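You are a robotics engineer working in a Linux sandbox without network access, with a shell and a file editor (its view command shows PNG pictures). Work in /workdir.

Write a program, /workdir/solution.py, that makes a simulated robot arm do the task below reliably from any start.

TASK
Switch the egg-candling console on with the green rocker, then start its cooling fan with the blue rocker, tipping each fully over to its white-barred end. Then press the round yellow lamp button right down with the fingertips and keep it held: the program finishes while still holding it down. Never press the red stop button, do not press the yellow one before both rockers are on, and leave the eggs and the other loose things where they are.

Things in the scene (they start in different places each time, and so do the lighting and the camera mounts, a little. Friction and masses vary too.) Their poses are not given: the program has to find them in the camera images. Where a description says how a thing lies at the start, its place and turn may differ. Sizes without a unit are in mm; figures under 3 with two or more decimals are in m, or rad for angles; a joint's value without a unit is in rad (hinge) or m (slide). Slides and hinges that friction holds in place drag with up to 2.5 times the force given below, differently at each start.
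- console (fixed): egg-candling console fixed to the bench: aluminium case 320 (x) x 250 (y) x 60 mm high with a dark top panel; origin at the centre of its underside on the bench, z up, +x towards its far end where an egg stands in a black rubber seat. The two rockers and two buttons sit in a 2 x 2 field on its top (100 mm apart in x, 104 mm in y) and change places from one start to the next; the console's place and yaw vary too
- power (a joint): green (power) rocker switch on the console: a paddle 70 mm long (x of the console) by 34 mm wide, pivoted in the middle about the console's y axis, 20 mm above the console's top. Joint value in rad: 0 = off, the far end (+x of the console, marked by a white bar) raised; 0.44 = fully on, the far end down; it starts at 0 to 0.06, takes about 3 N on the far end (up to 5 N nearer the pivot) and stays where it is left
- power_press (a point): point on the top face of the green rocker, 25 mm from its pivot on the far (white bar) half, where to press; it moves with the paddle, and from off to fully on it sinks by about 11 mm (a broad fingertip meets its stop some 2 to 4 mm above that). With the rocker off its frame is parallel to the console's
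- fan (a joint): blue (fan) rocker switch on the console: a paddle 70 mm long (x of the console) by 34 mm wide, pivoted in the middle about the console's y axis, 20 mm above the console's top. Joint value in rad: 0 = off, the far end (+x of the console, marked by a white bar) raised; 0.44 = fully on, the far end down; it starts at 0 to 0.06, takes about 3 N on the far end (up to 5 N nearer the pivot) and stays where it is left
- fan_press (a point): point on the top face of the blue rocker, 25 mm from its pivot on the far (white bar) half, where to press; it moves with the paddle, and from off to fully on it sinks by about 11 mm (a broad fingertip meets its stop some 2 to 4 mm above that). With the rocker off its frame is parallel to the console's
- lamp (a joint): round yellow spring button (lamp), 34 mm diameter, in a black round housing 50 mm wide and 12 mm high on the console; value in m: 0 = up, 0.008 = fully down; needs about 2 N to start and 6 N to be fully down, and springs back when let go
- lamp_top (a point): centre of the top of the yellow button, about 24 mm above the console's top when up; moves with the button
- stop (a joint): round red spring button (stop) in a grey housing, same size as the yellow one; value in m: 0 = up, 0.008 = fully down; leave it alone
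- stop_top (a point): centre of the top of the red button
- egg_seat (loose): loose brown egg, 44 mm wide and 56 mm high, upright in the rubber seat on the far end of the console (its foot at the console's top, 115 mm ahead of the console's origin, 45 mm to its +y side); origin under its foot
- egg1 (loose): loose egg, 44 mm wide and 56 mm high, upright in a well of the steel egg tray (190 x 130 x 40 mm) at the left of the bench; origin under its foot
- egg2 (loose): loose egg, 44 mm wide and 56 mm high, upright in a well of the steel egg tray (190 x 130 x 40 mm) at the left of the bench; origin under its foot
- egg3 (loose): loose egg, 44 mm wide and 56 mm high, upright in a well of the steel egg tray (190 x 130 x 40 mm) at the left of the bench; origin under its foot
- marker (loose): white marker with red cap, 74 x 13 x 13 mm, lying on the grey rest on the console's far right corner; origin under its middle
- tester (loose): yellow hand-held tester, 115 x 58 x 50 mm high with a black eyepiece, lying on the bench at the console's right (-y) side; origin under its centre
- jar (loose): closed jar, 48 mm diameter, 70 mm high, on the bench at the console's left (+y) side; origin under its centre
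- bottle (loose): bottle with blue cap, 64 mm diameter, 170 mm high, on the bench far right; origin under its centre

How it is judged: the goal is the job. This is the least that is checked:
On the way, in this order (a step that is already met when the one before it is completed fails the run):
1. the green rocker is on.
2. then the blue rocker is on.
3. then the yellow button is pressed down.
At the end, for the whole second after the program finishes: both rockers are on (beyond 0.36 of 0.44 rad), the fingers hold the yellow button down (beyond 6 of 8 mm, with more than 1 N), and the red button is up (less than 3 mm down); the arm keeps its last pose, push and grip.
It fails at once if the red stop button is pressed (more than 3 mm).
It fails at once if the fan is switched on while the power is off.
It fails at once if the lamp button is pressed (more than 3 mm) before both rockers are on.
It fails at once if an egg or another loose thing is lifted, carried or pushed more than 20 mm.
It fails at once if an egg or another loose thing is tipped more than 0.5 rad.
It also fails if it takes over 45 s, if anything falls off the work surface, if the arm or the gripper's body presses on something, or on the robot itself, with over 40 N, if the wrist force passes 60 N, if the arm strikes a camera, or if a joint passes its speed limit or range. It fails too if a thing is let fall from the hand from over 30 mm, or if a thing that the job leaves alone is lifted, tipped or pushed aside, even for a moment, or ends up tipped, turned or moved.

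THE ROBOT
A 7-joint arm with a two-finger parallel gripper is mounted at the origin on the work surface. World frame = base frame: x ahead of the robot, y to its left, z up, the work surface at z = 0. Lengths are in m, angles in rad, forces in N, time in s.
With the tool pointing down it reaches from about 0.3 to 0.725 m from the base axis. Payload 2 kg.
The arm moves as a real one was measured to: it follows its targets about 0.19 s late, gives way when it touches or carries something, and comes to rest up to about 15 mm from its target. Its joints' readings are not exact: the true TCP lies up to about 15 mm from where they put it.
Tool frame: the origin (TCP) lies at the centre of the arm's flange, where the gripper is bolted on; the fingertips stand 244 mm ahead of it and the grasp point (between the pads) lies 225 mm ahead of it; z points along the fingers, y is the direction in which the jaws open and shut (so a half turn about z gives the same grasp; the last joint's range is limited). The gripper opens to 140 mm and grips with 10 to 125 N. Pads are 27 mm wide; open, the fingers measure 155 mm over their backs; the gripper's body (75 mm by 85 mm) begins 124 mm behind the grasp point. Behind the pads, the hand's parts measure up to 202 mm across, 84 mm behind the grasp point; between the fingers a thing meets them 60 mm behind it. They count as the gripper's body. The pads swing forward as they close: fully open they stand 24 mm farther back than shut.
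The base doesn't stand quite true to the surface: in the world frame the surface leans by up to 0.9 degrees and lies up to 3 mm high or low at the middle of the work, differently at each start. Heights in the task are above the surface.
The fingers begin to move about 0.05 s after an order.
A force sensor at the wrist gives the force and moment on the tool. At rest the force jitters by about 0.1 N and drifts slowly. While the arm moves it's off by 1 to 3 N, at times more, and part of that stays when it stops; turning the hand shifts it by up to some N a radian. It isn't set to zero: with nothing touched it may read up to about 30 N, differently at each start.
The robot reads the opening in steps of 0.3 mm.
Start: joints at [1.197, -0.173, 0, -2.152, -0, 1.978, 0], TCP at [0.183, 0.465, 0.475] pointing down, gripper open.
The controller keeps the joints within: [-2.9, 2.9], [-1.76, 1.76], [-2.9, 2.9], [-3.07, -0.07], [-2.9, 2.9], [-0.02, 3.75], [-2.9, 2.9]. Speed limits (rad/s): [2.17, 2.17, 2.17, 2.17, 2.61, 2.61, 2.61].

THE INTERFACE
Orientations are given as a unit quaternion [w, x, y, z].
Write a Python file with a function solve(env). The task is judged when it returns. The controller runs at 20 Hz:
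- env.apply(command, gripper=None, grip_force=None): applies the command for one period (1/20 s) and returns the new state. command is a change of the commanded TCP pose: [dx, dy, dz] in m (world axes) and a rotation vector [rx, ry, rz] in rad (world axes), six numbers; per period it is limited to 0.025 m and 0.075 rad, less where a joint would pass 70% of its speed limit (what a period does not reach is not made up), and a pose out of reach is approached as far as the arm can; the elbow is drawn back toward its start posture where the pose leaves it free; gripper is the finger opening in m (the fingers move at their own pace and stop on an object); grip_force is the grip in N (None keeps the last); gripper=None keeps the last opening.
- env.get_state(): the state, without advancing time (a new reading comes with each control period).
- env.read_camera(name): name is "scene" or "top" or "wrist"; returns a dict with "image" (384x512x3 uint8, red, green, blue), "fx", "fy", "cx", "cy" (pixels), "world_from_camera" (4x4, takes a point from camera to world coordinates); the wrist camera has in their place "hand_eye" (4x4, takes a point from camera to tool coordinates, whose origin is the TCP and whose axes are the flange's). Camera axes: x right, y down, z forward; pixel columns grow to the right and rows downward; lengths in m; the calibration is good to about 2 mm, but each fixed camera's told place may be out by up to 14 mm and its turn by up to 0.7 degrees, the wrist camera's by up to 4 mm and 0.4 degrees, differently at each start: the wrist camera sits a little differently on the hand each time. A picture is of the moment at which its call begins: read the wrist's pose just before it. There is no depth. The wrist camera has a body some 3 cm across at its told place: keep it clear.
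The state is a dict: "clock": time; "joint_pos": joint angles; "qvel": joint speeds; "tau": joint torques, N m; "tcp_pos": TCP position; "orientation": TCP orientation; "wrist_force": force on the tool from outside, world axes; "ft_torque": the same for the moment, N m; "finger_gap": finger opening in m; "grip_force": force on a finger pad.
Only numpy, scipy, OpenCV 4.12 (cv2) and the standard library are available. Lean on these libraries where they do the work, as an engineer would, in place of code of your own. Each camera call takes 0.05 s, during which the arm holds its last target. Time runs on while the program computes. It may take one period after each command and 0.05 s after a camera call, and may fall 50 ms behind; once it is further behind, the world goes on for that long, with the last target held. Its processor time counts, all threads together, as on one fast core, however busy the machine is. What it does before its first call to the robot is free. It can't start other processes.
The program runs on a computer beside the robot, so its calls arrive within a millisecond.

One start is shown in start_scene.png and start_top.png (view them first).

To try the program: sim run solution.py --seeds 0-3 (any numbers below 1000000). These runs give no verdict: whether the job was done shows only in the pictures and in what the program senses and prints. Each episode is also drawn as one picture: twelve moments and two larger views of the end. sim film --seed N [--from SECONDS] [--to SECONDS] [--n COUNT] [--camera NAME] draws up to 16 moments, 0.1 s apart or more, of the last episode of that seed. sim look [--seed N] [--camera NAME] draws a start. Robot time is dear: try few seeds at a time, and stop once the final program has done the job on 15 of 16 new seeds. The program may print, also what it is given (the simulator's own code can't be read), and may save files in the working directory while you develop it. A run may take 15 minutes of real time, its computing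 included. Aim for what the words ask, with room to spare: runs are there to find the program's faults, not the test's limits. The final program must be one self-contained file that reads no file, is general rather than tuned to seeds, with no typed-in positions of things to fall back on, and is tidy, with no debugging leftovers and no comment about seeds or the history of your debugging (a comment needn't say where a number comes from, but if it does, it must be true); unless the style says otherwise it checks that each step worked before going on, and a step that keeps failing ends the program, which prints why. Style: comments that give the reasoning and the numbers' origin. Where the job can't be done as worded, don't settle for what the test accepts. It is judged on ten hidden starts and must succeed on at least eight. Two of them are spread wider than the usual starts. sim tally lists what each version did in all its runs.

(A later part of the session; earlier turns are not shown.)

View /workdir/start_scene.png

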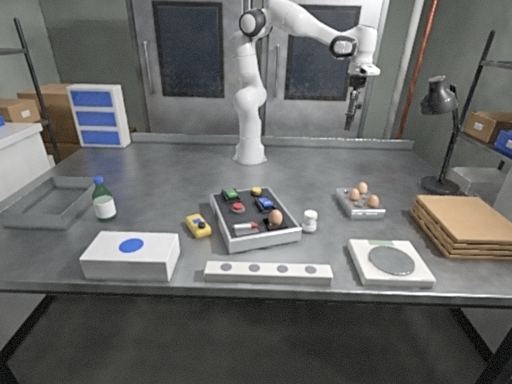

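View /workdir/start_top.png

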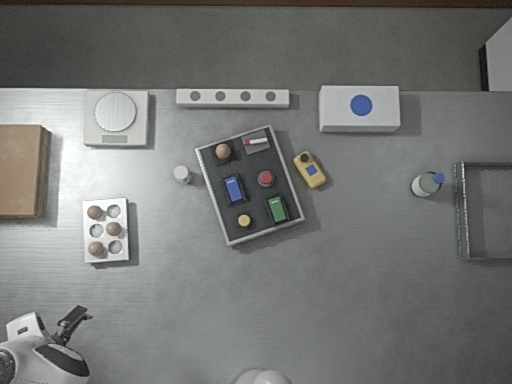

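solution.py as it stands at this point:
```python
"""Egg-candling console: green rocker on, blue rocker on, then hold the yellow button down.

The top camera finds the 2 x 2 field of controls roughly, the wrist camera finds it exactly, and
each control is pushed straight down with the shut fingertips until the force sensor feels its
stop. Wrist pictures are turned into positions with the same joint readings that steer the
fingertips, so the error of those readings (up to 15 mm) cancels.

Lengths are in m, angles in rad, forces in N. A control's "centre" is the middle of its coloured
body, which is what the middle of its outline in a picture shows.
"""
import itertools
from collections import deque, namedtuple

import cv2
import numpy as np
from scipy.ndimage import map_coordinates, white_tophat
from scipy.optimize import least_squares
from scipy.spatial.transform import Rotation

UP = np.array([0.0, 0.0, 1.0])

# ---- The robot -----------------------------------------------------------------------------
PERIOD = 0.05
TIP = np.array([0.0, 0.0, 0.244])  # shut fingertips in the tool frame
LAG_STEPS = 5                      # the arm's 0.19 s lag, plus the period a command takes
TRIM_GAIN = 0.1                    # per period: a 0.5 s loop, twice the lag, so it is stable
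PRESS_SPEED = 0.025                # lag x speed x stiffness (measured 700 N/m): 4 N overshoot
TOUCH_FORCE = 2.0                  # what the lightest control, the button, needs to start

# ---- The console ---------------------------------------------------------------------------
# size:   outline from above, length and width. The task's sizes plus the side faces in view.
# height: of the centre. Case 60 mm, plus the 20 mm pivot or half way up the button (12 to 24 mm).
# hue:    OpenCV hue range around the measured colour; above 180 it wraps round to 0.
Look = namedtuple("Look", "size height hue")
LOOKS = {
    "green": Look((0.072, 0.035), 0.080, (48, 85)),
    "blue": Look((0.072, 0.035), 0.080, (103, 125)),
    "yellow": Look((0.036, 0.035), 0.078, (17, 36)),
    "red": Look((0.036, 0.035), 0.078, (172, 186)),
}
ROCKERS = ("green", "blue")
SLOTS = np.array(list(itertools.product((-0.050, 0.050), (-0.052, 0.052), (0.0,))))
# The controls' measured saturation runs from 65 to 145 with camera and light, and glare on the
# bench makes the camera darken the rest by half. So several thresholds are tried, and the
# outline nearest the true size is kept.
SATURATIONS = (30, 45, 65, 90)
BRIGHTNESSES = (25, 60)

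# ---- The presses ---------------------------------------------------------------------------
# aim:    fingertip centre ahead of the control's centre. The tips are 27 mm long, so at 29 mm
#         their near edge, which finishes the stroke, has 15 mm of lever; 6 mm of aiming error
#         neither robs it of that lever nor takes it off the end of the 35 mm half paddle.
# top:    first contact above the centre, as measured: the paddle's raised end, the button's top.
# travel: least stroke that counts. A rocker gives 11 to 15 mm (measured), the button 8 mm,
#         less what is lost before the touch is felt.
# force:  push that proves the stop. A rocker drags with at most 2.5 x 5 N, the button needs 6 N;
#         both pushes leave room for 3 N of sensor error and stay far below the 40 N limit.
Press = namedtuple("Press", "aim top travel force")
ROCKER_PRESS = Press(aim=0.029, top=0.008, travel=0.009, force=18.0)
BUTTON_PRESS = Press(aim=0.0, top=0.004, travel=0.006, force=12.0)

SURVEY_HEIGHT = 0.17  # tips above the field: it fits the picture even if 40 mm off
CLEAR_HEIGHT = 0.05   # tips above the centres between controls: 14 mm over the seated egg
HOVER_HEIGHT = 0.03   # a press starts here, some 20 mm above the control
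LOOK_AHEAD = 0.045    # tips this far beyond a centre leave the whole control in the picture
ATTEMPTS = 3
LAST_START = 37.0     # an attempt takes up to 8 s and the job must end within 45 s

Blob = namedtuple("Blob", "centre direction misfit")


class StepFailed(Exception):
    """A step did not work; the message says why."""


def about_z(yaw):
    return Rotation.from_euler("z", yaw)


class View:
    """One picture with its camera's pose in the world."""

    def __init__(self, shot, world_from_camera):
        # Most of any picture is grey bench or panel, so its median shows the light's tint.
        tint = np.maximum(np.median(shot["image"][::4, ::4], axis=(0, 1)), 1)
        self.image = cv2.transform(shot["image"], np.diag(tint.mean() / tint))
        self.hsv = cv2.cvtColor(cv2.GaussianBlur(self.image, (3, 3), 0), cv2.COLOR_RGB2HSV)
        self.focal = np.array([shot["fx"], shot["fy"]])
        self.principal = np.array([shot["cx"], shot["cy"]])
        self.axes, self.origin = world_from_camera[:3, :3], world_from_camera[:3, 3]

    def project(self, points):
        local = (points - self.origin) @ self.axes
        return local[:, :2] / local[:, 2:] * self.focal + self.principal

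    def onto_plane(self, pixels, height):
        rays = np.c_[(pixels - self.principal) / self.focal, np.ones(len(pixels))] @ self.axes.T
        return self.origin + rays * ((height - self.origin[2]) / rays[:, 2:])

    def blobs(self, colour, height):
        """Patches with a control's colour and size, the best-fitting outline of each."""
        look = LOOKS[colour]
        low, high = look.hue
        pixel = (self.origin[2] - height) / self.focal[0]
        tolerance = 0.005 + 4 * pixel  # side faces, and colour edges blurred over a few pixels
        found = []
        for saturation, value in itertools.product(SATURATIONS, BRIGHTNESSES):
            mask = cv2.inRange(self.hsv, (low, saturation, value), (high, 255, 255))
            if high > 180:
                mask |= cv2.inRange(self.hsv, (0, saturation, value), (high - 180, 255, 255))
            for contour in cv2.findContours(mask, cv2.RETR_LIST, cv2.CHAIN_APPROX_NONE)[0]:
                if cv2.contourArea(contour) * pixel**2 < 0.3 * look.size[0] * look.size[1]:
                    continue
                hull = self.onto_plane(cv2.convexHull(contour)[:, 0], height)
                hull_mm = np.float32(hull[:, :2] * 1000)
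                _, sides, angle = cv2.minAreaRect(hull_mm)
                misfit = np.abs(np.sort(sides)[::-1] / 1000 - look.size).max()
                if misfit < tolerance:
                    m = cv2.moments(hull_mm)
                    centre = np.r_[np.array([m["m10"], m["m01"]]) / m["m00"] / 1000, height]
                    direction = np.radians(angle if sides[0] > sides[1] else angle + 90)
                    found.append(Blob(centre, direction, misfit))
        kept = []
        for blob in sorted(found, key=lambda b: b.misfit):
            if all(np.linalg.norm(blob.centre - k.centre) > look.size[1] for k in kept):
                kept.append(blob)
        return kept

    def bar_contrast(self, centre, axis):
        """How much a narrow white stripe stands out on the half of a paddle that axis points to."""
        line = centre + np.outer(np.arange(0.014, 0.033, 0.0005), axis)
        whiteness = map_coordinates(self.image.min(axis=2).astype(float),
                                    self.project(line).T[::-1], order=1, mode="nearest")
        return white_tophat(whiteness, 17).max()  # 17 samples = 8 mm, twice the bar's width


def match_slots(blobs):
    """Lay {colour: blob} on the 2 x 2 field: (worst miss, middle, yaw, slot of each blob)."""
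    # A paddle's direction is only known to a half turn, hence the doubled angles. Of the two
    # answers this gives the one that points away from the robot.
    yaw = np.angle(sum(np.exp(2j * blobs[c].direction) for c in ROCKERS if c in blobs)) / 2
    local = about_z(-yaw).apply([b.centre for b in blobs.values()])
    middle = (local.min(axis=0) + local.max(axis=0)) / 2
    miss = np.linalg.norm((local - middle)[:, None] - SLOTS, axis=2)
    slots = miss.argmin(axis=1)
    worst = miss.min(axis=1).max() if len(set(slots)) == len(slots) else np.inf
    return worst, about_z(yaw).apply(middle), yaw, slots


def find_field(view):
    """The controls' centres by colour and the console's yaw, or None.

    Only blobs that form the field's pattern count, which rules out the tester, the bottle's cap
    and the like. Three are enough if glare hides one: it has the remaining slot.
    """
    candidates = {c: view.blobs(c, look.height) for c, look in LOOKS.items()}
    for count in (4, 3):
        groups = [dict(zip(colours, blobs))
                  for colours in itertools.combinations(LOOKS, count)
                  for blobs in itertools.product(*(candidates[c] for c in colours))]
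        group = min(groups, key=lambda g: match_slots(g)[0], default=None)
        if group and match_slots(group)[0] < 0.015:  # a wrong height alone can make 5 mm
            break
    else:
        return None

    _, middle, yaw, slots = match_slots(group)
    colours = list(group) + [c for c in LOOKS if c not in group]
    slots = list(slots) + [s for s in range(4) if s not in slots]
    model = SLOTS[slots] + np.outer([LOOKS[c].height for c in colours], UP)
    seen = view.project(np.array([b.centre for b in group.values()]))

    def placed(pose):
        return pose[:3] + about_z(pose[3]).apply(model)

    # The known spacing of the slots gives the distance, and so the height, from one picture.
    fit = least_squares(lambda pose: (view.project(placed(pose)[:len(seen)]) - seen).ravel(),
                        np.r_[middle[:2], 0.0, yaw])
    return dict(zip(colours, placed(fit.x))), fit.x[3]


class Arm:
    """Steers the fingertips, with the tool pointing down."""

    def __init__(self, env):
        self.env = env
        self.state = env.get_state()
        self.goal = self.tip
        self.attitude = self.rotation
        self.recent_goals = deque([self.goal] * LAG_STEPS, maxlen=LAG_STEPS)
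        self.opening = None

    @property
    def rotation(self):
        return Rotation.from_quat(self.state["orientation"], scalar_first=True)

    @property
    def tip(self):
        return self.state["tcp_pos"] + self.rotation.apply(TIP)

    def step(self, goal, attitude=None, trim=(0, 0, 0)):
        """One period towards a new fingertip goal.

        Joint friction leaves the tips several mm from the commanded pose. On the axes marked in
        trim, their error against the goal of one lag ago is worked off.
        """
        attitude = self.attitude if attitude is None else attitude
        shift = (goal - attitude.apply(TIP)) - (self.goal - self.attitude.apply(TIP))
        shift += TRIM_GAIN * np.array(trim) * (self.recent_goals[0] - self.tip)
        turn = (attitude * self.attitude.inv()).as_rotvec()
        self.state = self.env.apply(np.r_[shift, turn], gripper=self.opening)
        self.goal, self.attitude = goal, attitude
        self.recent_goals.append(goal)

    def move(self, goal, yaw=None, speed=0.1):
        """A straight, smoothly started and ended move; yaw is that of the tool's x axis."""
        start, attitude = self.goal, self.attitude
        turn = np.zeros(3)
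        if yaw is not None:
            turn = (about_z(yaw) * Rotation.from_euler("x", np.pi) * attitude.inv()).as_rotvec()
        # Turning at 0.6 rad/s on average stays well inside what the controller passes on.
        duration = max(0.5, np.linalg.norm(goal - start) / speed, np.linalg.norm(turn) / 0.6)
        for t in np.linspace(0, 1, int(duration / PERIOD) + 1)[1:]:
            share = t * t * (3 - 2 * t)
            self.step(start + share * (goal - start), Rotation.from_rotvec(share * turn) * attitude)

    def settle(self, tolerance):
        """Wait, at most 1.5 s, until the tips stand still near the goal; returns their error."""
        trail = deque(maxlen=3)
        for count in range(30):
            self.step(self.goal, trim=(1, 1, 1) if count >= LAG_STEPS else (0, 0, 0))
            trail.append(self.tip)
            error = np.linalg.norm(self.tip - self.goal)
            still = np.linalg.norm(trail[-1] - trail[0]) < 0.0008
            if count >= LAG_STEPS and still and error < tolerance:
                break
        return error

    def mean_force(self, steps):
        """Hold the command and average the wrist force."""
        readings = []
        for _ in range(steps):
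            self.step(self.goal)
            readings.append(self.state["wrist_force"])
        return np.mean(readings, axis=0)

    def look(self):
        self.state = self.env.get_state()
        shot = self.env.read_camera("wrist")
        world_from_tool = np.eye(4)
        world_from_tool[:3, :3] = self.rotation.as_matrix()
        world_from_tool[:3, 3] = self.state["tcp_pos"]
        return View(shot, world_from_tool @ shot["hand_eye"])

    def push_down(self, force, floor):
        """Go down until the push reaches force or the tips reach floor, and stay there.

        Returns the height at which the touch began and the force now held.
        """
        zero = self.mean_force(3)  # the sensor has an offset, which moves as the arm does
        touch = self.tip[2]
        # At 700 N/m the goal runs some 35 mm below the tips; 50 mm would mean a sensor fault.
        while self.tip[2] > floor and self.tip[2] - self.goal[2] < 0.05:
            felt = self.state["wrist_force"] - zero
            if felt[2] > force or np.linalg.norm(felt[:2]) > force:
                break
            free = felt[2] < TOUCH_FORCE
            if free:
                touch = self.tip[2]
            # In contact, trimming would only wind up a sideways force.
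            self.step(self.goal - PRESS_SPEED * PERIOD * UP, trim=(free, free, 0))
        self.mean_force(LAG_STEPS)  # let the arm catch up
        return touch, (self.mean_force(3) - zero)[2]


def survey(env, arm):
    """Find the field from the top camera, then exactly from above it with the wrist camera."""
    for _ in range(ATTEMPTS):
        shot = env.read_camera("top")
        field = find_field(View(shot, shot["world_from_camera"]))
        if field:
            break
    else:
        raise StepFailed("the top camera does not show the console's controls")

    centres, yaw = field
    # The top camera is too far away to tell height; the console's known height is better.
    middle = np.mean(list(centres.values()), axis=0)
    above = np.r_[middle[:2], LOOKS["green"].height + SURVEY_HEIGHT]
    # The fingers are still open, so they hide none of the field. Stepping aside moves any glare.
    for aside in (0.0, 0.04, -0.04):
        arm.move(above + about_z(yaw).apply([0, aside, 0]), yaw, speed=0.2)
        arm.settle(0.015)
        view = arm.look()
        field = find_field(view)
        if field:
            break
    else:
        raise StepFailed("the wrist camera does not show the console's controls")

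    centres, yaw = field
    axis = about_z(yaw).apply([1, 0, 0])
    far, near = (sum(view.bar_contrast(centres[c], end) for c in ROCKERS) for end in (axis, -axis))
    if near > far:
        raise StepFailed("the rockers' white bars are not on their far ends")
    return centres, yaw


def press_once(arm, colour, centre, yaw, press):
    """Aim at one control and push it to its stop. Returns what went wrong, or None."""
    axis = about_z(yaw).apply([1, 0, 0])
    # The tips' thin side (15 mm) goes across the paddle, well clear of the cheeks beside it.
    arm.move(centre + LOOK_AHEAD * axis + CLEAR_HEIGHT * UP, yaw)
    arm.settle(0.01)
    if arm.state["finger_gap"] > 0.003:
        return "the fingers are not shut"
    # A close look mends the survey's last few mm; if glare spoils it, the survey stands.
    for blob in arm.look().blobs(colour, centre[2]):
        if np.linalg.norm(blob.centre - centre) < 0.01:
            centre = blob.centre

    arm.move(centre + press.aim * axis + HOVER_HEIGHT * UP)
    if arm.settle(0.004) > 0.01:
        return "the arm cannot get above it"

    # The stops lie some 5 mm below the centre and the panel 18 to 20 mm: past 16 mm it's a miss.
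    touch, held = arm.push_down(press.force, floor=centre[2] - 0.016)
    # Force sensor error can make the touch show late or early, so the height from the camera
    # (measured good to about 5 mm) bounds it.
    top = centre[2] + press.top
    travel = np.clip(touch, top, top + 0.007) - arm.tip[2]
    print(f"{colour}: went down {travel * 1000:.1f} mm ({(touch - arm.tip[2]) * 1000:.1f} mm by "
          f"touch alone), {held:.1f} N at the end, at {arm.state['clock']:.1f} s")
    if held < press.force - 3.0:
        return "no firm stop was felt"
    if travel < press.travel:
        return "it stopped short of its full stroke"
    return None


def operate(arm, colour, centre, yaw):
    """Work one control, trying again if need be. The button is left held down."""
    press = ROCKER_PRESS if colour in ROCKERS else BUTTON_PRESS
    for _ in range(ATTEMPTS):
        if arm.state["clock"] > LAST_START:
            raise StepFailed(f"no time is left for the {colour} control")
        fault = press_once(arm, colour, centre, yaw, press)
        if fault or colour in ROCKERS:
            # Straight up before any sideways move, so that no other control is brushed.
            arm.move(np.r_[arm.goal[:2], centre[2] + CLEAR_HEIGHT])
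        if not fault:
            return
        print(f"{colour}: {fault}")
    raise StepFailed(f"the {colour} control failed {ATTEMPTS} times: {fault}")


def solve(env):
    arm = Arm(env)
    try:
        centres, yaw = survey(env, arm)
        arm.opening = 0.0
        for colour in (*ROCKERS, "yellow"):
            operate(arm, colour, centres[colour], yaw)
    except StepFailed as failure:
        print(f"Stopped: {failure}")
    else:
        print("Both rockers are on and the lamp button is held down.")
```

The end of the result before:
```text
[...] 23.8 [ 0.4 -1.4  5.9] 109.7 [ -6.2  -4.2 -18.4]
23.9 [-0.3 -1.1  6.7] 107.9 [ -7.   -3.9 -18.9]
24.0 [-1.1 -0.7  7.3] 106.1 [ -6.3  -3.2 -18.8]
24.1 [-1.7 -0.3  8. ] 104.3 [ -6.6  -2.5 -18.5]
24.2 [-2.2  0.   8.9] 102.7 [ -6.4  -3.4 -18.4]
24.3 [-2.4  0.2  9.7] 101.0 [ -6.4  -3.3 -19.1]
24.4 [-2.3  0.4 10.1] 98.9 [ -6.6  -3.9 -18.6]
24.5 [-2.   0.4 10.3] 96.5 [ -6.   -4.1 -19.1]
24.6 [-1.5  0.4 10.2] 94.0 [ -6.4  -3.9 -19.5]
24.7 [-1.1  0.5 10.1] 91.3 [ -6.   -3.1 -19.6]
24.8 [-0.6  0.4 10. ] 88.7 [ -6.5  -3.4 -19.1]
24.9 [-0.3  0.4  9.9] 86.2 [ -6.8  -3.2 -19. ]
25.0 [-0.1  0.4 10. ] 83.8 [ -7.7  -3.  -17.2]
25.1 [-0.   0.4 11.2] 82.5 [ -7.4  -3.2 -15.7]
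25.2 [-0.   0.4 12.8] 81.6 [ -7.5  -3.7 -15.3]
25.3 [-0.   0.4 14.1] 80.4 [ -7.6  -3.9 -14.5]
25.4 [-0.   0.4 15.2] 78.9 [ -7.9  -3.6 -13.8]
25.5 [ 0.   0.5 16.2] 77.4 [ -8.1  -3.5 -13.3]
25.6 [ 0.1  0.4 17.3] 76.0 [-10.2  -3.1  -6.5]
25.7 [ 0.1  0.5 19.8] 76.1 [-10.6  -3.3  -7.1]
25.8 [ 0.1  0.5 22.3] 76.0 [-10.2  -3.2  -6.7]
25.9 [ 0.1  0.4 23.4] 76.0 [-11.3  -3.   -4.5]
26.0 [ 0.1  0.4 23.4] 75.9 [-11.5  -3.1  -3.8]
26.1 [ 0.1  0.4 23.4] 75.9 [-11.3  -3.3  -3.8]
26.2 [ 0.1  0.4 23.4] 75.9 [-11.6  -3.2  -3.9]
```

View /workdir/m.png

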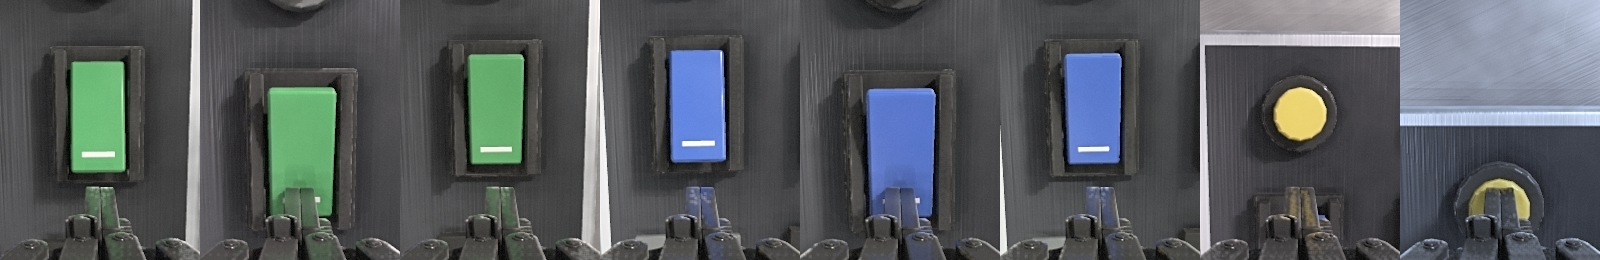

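```bash
cd /workdir; python3 - <<'E'
s=open('solution.py').read()
def rep(a,b):
    global s
    assert a in s,a
    s=s.replace(a,b)
def between(a,b,new):
    global s
    i=s.index(a);j=s.index(b,i);s=s[:i]+new+s[j:]
rep("import map_coordinates, white","import map_coordinates, median_filter, white")
rep("TOUCH_FORCE = 2.0                  # what the lightest control, the button, needs to start",
    "TOUCH_FORCE = 1.2                  # half the lightest drag measured on a rocker")
between("# top:    first","SURVEY_HEIGHT",'''# travel: least stroke that counts, from first touch to stop. A rocker gives 10 to 15 mm
#         (measured) and the button 8 mm; a cheek or a housing gives under 2 mm.
# force:  push that proves the stop. A rocker drags with at most 2.5 x 5 N, the button needs 6 N;
#         both pushes leave room for 3 N of sensor error and stay far below the 40 N limit.
Press = namedtuple("Press", "aim travel force")
ROCKER_PRESS = Press(aim=0.029, travel=0.009, force=18.0)
BUTTON_PRESS = Press(aim=0.0, travel=0.006, force=12.0)
ON_SLOPE = 0.06  # a paddle slopes -0.22 off and +0.22 on; a picture tells it to about 0.1

''')
rep('''twice the bar's width

''','''twice the bar's width

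    def paddle_slope(self, centre, yaw):
        """How steeply a paddle falls towards its far end: the lower end looks narrower."""
        along = np.linspace(-0.027, 0.018, 30)  # stops short of the white bar
        across = np.linspace(-0.022, 0.022, 221)
        grid = centre + about_z(yaw).apply(list(itertools.product(along, across, (0.0,))))
        colourfulness = map_coordinates(np.ptp(self.image, axis=2).astype(float),
                                        self.project(grid).T[::-1], order=1).reshape(len(along), -1)
        inside = np.median(colourfulness[:, np.abs(across) < 0.01], axis=1, keepdims=True)
        widening, width = np.polyfit(along, (colourfulness > inside / 2).sum(axis=1), 1)
        # Apparent width goes as 1 / distance from the camera.
        return -widening / max(width, 1) * (self.origin[2] - centre[2])

''')
between("    def push_down","def survey",'''    def push_down(self, force, floor):
        """Go down until the push reaches force or the tips reach floor, and stay there.

        Returns the stroke made against resistance and the force now held.
        """
        zero = self.mean_force(3)  # the sensor has an offset, which moves as the arm does
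        heights, pushes = [], []
        while True:
            felt = self.state["wrist_force"] - zero
            heights.append(self.tip[2])
            pushes.append(felt[2])
            # At 700 N/m the goal runs some 35 mm below the tips; 50 mm would mean a sensor fault.
            if np.abs(felt).max() > force or not floor < self.tip[2] < self.goal[2] + 0.05:
                break
            free = felt[2] < TOUCH_FORCE  # in contact, trimming would wind up a sideways force
            self.step(self.goal - PRESS_SPEED * PERIOD * UP, trim=(free, free, 0))
        self.mean_force(LAG_STEPS)  # let the arm catch up
        held = (self.mean_force(3) - zero)[2]

        # The first 15 periods are in free air and show the sensor's error while moving. The
        # stroke starts where the push, cleared of that and of its jitter, was last absent.
        pushes = median_filter(pushes, 5, mode="nearest") - np.median(pushes[:15])
        touch = np.min(np.compress(pushes < TOUCH_FORCE, heights), initial=heights[0])
        return touch - self.tip[2], held


''')
between("def press_once","def solve",'''def inspect(arm, colour, centre, yaw):
    """Look at one control from close by: the picture, and its centre in it or None."""
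    arm.move(centre + about_z(yaw).apply([LOOK_AHEAD, 0, CLEAR_HEIGHT]), yaw)
    arm.settle(0.01)
    view = arm.look()
    # The survey is good to a few mm, so a blob farther off is something else or is cut by glare.
    near = [b.centre for b in view.blobs(colour, centre[2])
            if np.linalg.norm(b.centre - centre) < 0.01]
    return view, near[0] if near else None


def lift(arm, centre):
    """Straight up before any sideways move, so that no other control is brushed."""
    arm.move(np.r_[arm.goal[:2], centre[2] + CLEAR_HEIGHT])


def press_once(arm, colour, centre, yaw, press):
    """Aim at one control and push it to its stop. Returns what went wrong, or None."""
    _, seen = inspect(arm, colour, centre, yaw)
    if arm.state["finger_gap"] > 0.003:
        return "the fingers are not shut"
    target = centre if seen is None else seen
    # With the tool at the console's yaw the tips' thin side (15 mm) lies across the paddle,
    # well clear of the cheeks beside it.
    arm.move(target + about_z(yaw).apply([press.aim, 0, HOVER_HEIGHT]))
    if arm.settle(0.004) > 0.01:
        return "the arm cannot get above it"

    # The stops lie some 5 mm below the centre and the panel 18 to 20 mm: past 16 mm it's a miss.
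    travel, held = arm.push_down(press.force, floor=centre[2] - 0.016)
    print(f"{colour}: {travel * 1000:.1f} mm of stroke, ending at {held:.1f} N")
    if held < press.force - 3.0:
        return "no firm stop was felt"
    if travel >= press.travel:
        return None
    if colour in ROCKERS:
        # A cheek's top is as high as the paddle's stop, and a very light paddle may go over
        # unfelt. Pressing again could not tell the two apart, but a picture can.
        lift(arm, centre)
        view, seen = inspect(arm, colour, centre, yaw)
        if seen is not None and view.paddle_slope(seen, yaw) > ON_SLOPE:
            print(f"{colour}: the picture shows it tipped over")
            return None
    return "it did not make its full stroke"


def operate(arm, colour, centre, yaw):
    """Work one control, trying again if need be. The button is left held down."""
    press = ROCKER_PRESS if colour in ROCKERS else BUTTON_PRESS
    for _ in range(ATTEMPTS):
        if arm.state["clock"] > LAST_START:
            raise StepFailed(f"no time is left for the {colour} control")
        fault = press_once(arm, colour, centre, yaw, press)
        if fault or colour in ROCKERS:
            lift(arm, centre)
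        if not fault:
            return
        print(f"{colour}: {fault}")
    raise StepFailed(f"the {colour} control failed {ATTEMPTS} times: {fault}")


''')
open('solution.py','w').write(s)
E
cat > off4.py <<'E'
import pickle,glob
from solution import *
for f in sorted(glob.glob('d/[rs][0-9]*.pkl')):
    L,P=pickle.load(open(f,'rb'))
    if 'd/r' in f: P=[P[1]]+P[3:]
    C,y=find_field(View(*P[0][1:]));o=[]
    for i,c in((1,'green'),(3,'green'),(4,'blue'),(6,'blue')):
        V=View(*P[i][1:]);B=[b for b in V.blobs(c,C[c][2]) if np.linalg.norm(b.centre-C[c])<.01]
        o.append(round(V.paddle_slope(B[0].centre,y),2) if B else None)
    print(f,*o)
E
python3 off4.py
cat solution.py > inj.py; cat >> inj.py <<'E'

_pd=Arm.push_down;N=[0]
def pd(s,*a,**k):
    N[0]+=1
    if N[0]==1: s.move(s.goal+s.attitude.apply([-.01,.027,0]));s.settle(.003)
    t,h=_pd(s,*a,**k)
    if N[0]==3: print('(true stroke',t,'hidden)');t=.003
    return t,h
Arm.push_down=pd
E
sim run inj.py --seeds 2
```

```text
d/r0.pkl -0.22 0.03 -0.22 0.06
d/r1.pkl -0.27 0.15 -0.14 0.25
d/s0.pkl -0.35 0.12 -0.24 0.19
d/s1.pkl -0.24 0.47 -0.15 0.25
d/s2.pkl -0.21 0.09 -0.22 0.15
d/s3.pkl -0.26 0.21 -0.26 0.16
seed 2: ran (33.5 s)
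  peaks (forces smoothed over 0.04 s; joint_speed as a share of its limit): {'wrist_N': 21.44, 'joint_speed': 0.23}
  printed:
    green: 1.4 mm of stroke, ending at 20.0 N
    green: it did not make its full stroke
    green: 12.8 mm of stroke, ending at 20.4 N
    (true stroke 0.012689761649384262 hidden)
    blue: 3.0 mm of stroke, ending at 20.1 N
    blue: the picture shows it tipped over
    yellow: 9.4 mm of stroke, ending at 13.6 N
    Both rockers are on and the lamp button is held down.
seed 2 drawn, picture: /workdir/pics/film_14_2.png
1 run
```

```bash
cd /workdir; python3 - <<'E'
s=open('solution.py').read()
s=s.replace("ON_SLOPE = 0.06  # a paddle slopes -0.22 off and +0.22 on; a picture tells it to about 0.1\n","")
s=s.replace("> ON_SLOPE:","> 0:")
s=s.replace('''"""How steeply a paddle falls towards its far end: the lower end looks narrower."""''','''"""How steeply a paddle falls towards its far end: the lower end looks narrower.

        It is -0.22 when off and +0.22 when on. The picture is only good enough for the sign.
        """''')
open('solution.py','w').write(s)
E
sim run solution.py --seeds 2000-2007
```

```text
seed 2000: ran (23.95 s)
  peaks (forces smoothed over 0.04 s; joint_speed as a share of its limit): {'wrist_N': 20.96, 'joint_speed': 0.24}
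  printed:
    green: 12.9 mm of stroke, ending at 20.3 N
    blue: 13.1 mm of stroke, ending at 19.6 N
    yellow: 9.4 mm of stroke, ending at 14.1 N
    Both rockers are on and the lamp button is held down.
seed 2001: ran (26.6 s)
  peaks (forces smoothed over 0.04 s; joint_speed as a share of its limit): {'wrist_N': 20.68, 'joint_speed': 0.32}
  printed:
    green: 12.8 mm of stroke, ending at 19.4 N
    blue: 12.0 mm of stroke, ending at 19.8 N
    yellow: 9.3 mm of stroke, ending at 13.7 N
    Both rockers are on and the lamp button is held down.
seed 2002: ran (26.15 s)
  peaks (forces smoothed over 0.04 s; joint_speed as a share of its limit): {'wrist_N': 20.65, 'joint_speed': 0.2}
  printed:
    green: 11.0 mm of stroke, ending at 19.6 N
    blue: 12.5 mm of stroke, ending at 19.7 N
    yellow: 8.4 mm of stroke, ending at 14.0 N
    Both rockers are on and the lamp button is held down.
seed 2003: ran (23.95 s)
  peaks (forces smoothed over 0.04 s; joint_speed as a share of its limit): {'wrist_N': 21.56, 'joint_speed': 0.21}
  printed:
    green: 13.2 mm of stroke, ending at 19.6 N
    blue: 12.1 mm of stroke, ending at 20.1 N
    yellow: 9.2 mm of stroke, ending at 11.2 N
    Both rockers are on and the lamp button is held down.
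seed 2004: ran (22.9 s)
  peaks (forces smoothed over 0.04 s; joint_speed as a share of its limit): {'wrist_N': 21.21, 'joint_speed': 0.26}
  printed:
    green: 10.8 mm of stroke, ending at 20.5 N
    blue: 12.2 mm of stroke, ending at 19.3 N
    yellow: 7.7 mm of stroke, ending at 14.7 N
    Both rockers are on and the lamp button is held down.
seed 2005: ran (22.6 s)
  peaks (forces smoothed over 0.04 s; joint_speed as a share of its limit): {'wrist_N': 21.17, 'joint_speed': 0.23}
  printed:
    green: 12.8 mm of stroke, ending at 20.2 N
    blue: 12.0 mm of stroke, ending at 19.6 N
    yellow: 9.2 mm of stroke, ending at 13.8 N
    Both rockers are on and the lamp button is held down.
seed 2006: ran (23.15 s)
  peaks (forces smoothed over 0.04 s; joint_speed as a share of its limit): {'wrist_N': 21.05, 'joint_speed': 0.24}
  printed:
    green: 13.4 mm of stroke, ending at 20.0 N
    blue: 12.3 mm of stroke, ending at 19.6 N
    yellow: 8.8 mm of stroke, ending at 14.1 N
    Both rockers are on and the lamp button is held down.
seed 2007: ran (22.55 s)
  peaks (forces smoothed over 0.04 s; joint_speed as a share of its limit): {'wrist_N': 20.59, 'joint_speed': 0.19}
  printed:
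    green: 13.4 mm of stroke, ending at 19.5 N
    blue: 12.3 mm of stroke, ending at 19.9 N
    yellow: 9.3 mm of stroke, ending at 13.8 N
    Both rockers are on and the lamp button is held down.
seed 2000 drawn, picture: /workdir/pics/film_22_2000.png
seed 2001 drawn, picture: /workdir/pics/film_22_2001.png
seed 2002 drawn, picture: /workdir/pics/film_22_2002.png
seed 2003 drawn, picture: /workdir/pics/film_22_2003.png
seed 2004 drawn, picture: /workdir/pics/film_22_2004.png
seed 2005 drawn, picture: /workdir/pics/film_22_2005.png
seed 2006 drawn, picture: /workdir/pics/film_22_2006.png
seed 2007 drawn, picture: /workdir/pics/film_22_2007.png
8 run
```

```bash
cd /workdir; sim run solution.py --seeds 2008-2015 | grep -v drawn; python3 -c "
import cv2,glob,numpy as np
F=[sorted(glob.glob(f'pics/film_*_{s}.png'))[-1] for s in range(2000,2016)]
I=[cv2.imread(f) for f in F]
for n,J in (('m',I[:8]),('m2',I[8:])):
  J=[cv2.resize(i[675:],(880,330),interpolation=cv2.INTER_AREA) for i in J]
  cv2.imwrite(n+'.png',np.vstack([np.hstack(J[k:k+2]) for k in range(0,8,2)]))"
```

View /workdir/m.png

View /workdir/m2.png

```text
seed 2008: ran (22.45 s)
  peaks (forces smoothed over 0.04 s; joint_speed as a share of its limit): {'wrist_N': 21.01, 'joint_speed': 0.24}
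  printed:
    green: 13.2 mm of stroke, ending at 19.8 N
    blue: 12.7 mm of stroke, ending at 20.4 N
    yellow: 8.1 mm of stroke, ending at 13.9 N
    Both rockers are on and the lamp button is held down.
seed 2009: ran (26.4 s)
  peaks (forces smoothed over 0.04 s; joint_speed as a share of its limit): {'wrist_N': 20.95, 'joint_speed': 0.28}
  printed:
    green: 11.6 mm of stroke, ending at 19.8 N
    blue: 13.3 mm of stroke, ending at 19.4 N
    yellow: 8.7 mm of stroke, ending at 13.3 N
    Both rockers are on and the lamp button is held down.
seed 2010: ran (25.6 s)
  peaks (forces smoothed over 0.04 s; joint_speed as a share of its limit): {'wrist_N': 21.08, 'joint_speed': 0.33}
  printed:
    green: 12.9 mm of stroke, ending at 20.1 N
    blue: 11.6 mm of stroke, ending at 19.8 N
    yellow: 8.7 mm of stroke, ending at 13.6 N
    Both rockers are on and the lamp button is held down.
seed 2011: ran (25.15 s)
  peaks (forces smoothed over 0.04 s; joint_speed as a share of its limit): {'wrist_N': 20.67, 'joint_speed': 0.23}
  printed:
    green: 10.8 mm of stroke, ending at 20.2 N
    blue: 11.3 mm of stroke, ending at 19.9 N
    yellow: 9.6 mm of stroke, ending at 14.3 N
    Both rockers are on and the lamp button is held down.
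seed 2012: ran (26.3 s)
  peaks (forces smoothed over 0.04 s; joint_speed as a share of its limit): {'wrist_N': 21.53, 'joint_speed': 0.28}
  printed:
    green: 12.4 mm of stroke, ending at 20.5 N
    blue: 14.2 mm of stroke, ending at 20.0 N
    yellow: 7.4 mm of stroke, ending at 13.9 N
    Both rockers are on and the lamp button is held down.
seed 2013: ran (24.6 s)
  peaks (forces smoothed over 0.04 s; joint_speed as a share of its limit): {'wrist_N': 20.64, 'joint_speed': 0.31}
  printed:
    green: 10.2 mm of stroke, ending at 20.3 N
    blue: 12.1 mm of stroke, ending at 19.5 N
    yellow: 8.8 mm of stroke, ending at 13.7 N
    Both rockers are on and the lamp button is held down.
seed 2014: ran (22.15 s)
  peaks (forces smoothed over 0.04 s; joint_speed as a share of its limit): {'wrist_N': 21.19, 'joint_speed': 0.24}
  printed:
    green: 11.7 mm of stroke, ending at 20.3 N
    blue: 12.7 mm of stroke, ending at 19.7 N
    yellow: 9.0 mm of stroke, ending at 13.9 N
    Both rockers are on and the lamp button is held down.
seed 2015: ran (24.15 s)
  peaks (forces smoothed over 0.04 s; joint_speed as a share of its limit): {'wrist_N': 21.57, 'joint_speed': 0.22}
  printed:
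    green: 12.9 mm of stroke, ending at 20.2 N
    blue: 12.3 mm of stroke, ending at 19.9 N
    yellow: 8.5 mm of stroke, ending at 13.7 N
    Both rockers are on and the lamp button is held down.
8 run
```

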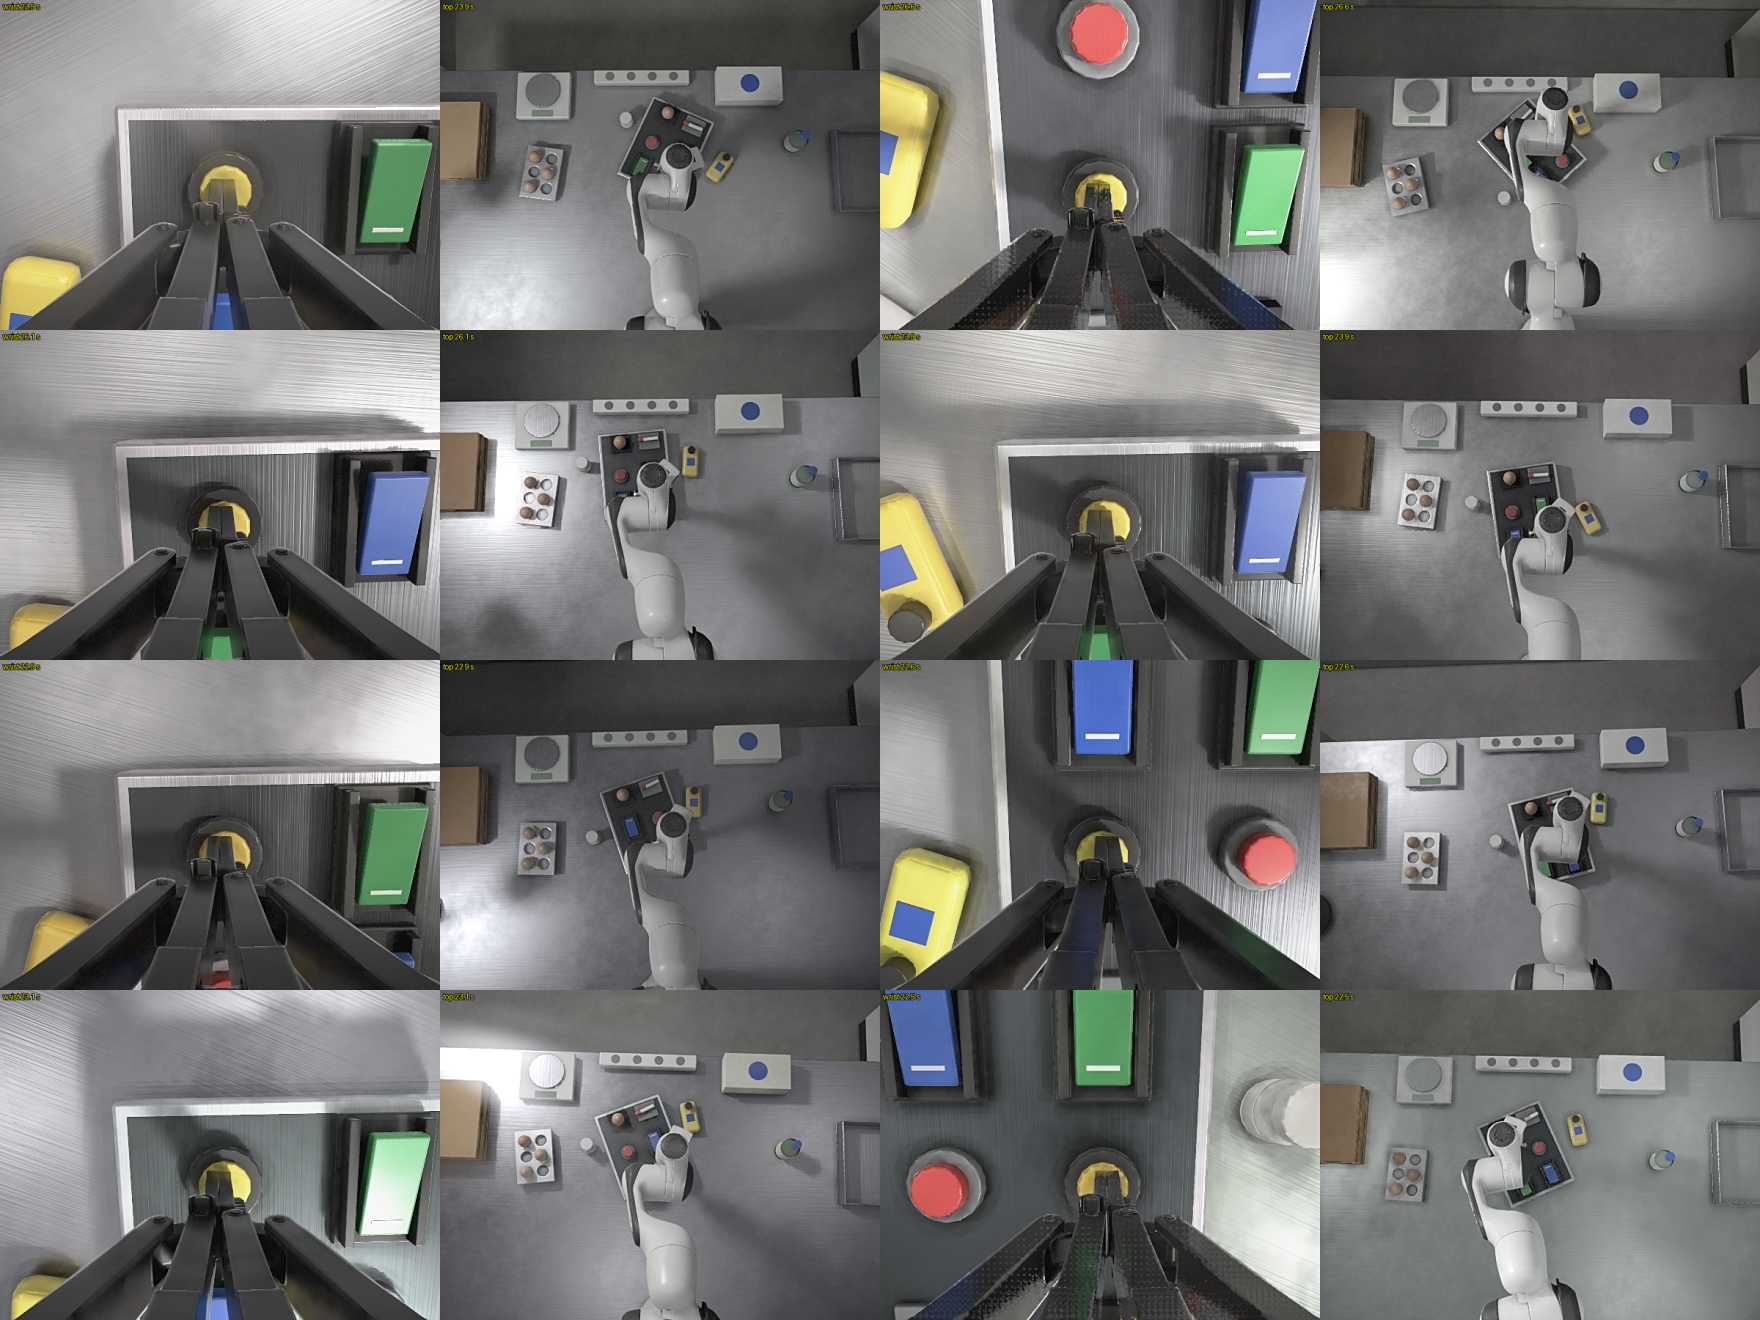

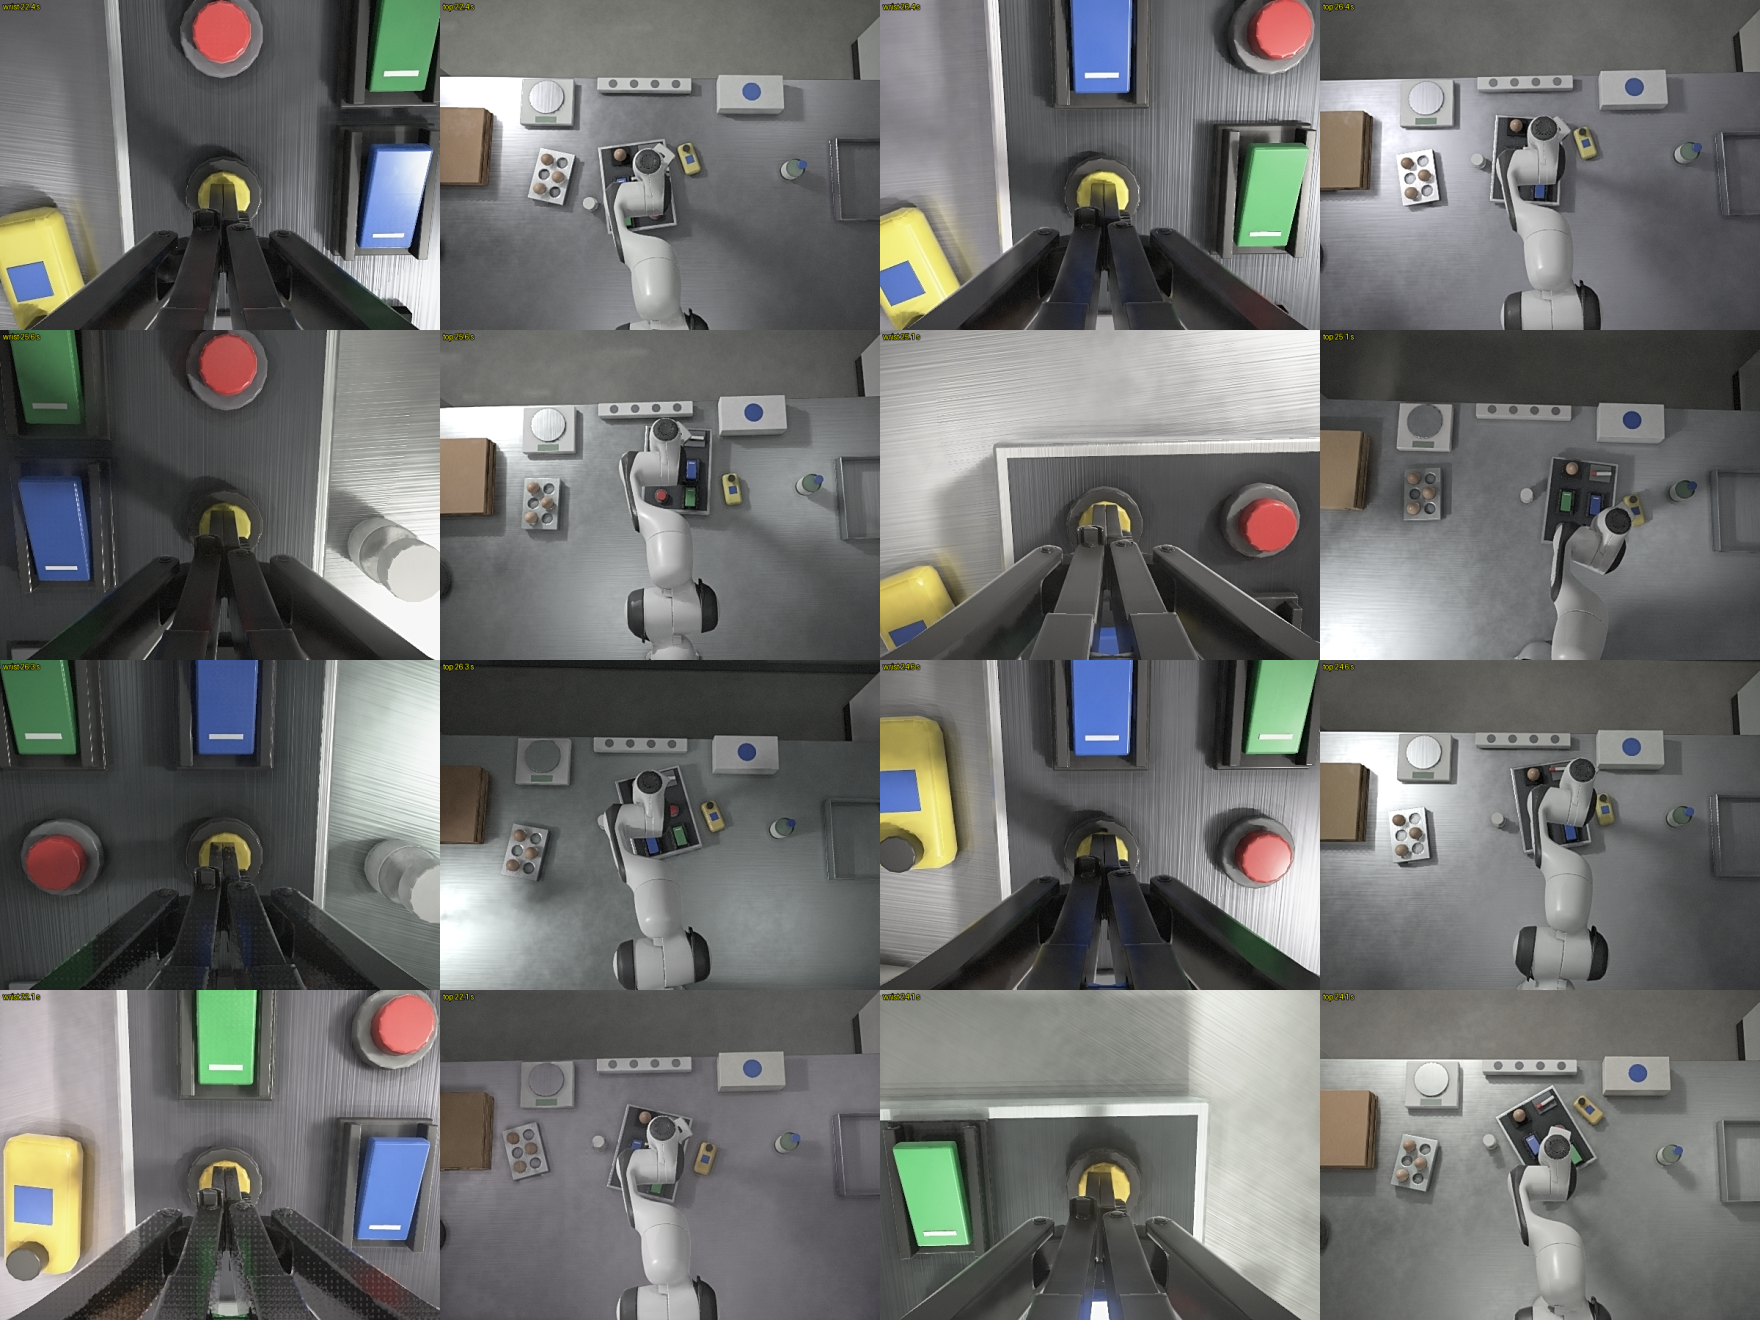

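```bash
cd /workdir; sim tally; sed -n 1,75p solution.py; python3 -m pyflakes solution.py 2>/dev/null; awk 'length>100' solution.py; grep -n "seed\|open(\|pickle" solution.py
```

```text
version 1, probe.py: 1 runs, on seeds 2; peak wrist force 1 N, highest fall 0 mm, largest shift of a thing to be left alone 0 mm
version 2, v1.py: 2 runs, on seeds 1-2; peak wrist force 20 N, highest fall 0 mm, largest shift of a thing to be left alone 0 mm
version 3, reach.py: 1 runs, on seeds 2; peak wrist force 2 N, highest fall 0 mm, largest shift of a thing to be left alone 0 mm
version 4, dev.py: 3 runs, on seeds 11,30,41; peak wrist force 21 N, highest fall 0 mm, largest shift of a thing to be left alone 0 mm
version 5, inj.py: 1 runs, on seeds 2; peak wrist force 21 N, highest fall 0 mm, largest shift of a thing to be left alone 0 mm
version 6, solution.py: 4 runs, on seeds 1000-1003; peak wrist force 21 N, highest fall 0 mm, largest shift of a thing to be left alone 0 mm
version 7, dev.py: 1 runs, on seeds 1000; peak wrist force 21 N, highest fall 0 mm, largest shift of a thing to be left alone 0 mm
version 8, inj.py: 1 runs, on seeds 2; peak wrist force 21 N, highest fall 0 mm, largest shift of a thing to be left alone 0 mm
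version 9, solution.py as it stands: 16 runs, on seeds 2000-2015; peak wrist force 22 N, highest fall 0 mm, largest shift of a thing to be left alone 0 mm
"""Egg-candling console: green rocker on, blue rocker on, then hold the yellow button down.

The top camera finds the 2 x 2 field of controls roughly, the wrist camera finds it exactly, and
each control is pushed straight down with the shut fingertips until the force sensor feels its
stop. Wrist pictures are turned into positions with the same joint readings that steer the
fingertips, so the error of those readings (up to 15 mm) cancels.

Lengths are in m, angles in rad, forces in N. A control's "centre" is the middle of its coloured
body, which is what the middle of its outline in a picture shows.
"""
import itertools
from collections import deque, namedtuple

import cv2
import numpy as np
from scipy.ndimage import map_coordinates, median_filter, white_tophat
from scipy.optimize import least_squares
from scipy.spatial.transform import Rotation

UP = np.array([0.0, 0.0, 1.0])

# ---- The robot -----------------------------------------------------------------------------
PERIOD = 0.05
TIP = np.array([0.0, 0.0, 0.244])  # shut fingertips in the tool frame
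LAG_STEPS = 5                      # the arm's 0.19 s lag, plus the period a command takes
TRIM_GAIN = 0.1                    # per period: a 0.5 s loop, twice the lag, so it is stable
PRESS_SPEED = 0.025                # lag x speed x stiffness (measured 700 N/m): 4 N overshoot
TOUCH_FORCE = 1.2                  # half the lightest drag measured on a rocker

# ---- The console ---------------------------------------------------------------------------
# size:   outline from above, length and width. The task's sizes plus the side faces in view.
# height: of the centre. Case 60 mm, plus the 20 mm pivot or half way up the button (12 to 24 mm).
# hue:    OpenCV hue range around the measured colour; above 180 it wraps round to 0.
Look = namedtuple("Look", "size height hue")
LOOKS = {
    "green": Look((0.072, 0.035), 0.080, (48, 85)),
    "blue": Look((0.072, 0.035), 0.080, (103, 125)),
    "yellow": Look((0.036, 0.035), 0.078, (17, 36)),
    "red": Look((0.036, 0.035), 0.078, (172, 186)),
}
ROCKERS = ("green", "blue")
SLOTS = np.array(list(itertools.product((-0.050, 0.050), (-0.052, 0.052), (0.0,))))
# The controls' measured saturation runs from 65 to 145 with camera and light, and glare on the
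# bench makes the camera darken the rest by half. So several thresholds are tried, and the
# outline nearest the true size is kept.
SATURATIONS = (30, 45, 65, 90)
BRIGHTNESSES = (25, 60)

# ---- The presses ---------------------------------------------------------------------------
# aim:    fingertip centre ahead of the control's centre. The tips are 27 mm long, so at 29 mm
#         their near edge, which finishes the stroke, has 15 mm of lever; 6 mm of aiming error
#         neither robs it of that lever nor takes it off the end of the 35 mm half paddle.
# travel: least stroke that counts, from first touch to stop. A rocker gives 10 to 15 mm
#         (measured) and the button 8 mm; a cheek or a housing gives under 2 mm.
# force:  push that proves the stop. A rocker drags with at most 2.5 x 5 N, the button needs 6 N;
#         both pushes leave room for 3 N of sensor error and stay far below the 40 N limit.
Press = namedtuple("Press", "aim travel force")
ROCKER_PRESS = Press(aim=0.029, travel=0.009, force=18.0)
BUTTON_PRESS = Press(aim=0.0, travel=0.006, force=12.0)

SURVEY_HEIGHT = 0.17  # tips above the field: it fits the picture even if 40 mm off
CLEAR_HEIGHT = 0.05   # tips above the centres between controls: 14 mm over the seated egg
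HOVER_HEIGHT = 0.03   # a press starts here, some 20 mm above the control
LOOK_AHEAD = 0.045    # tips this far beyond a centre leave the whole control in the picture
ATTEMPTS = 3
LAST_START = 37.0     # an attempt takes up to 8 s and the job must end within 45 s

Blob = namedtuple("Blob", "centre direction misfit")


class StepFailed(Exception):
    """A step did not work; the message says why."""


def about_z(yaw):
```

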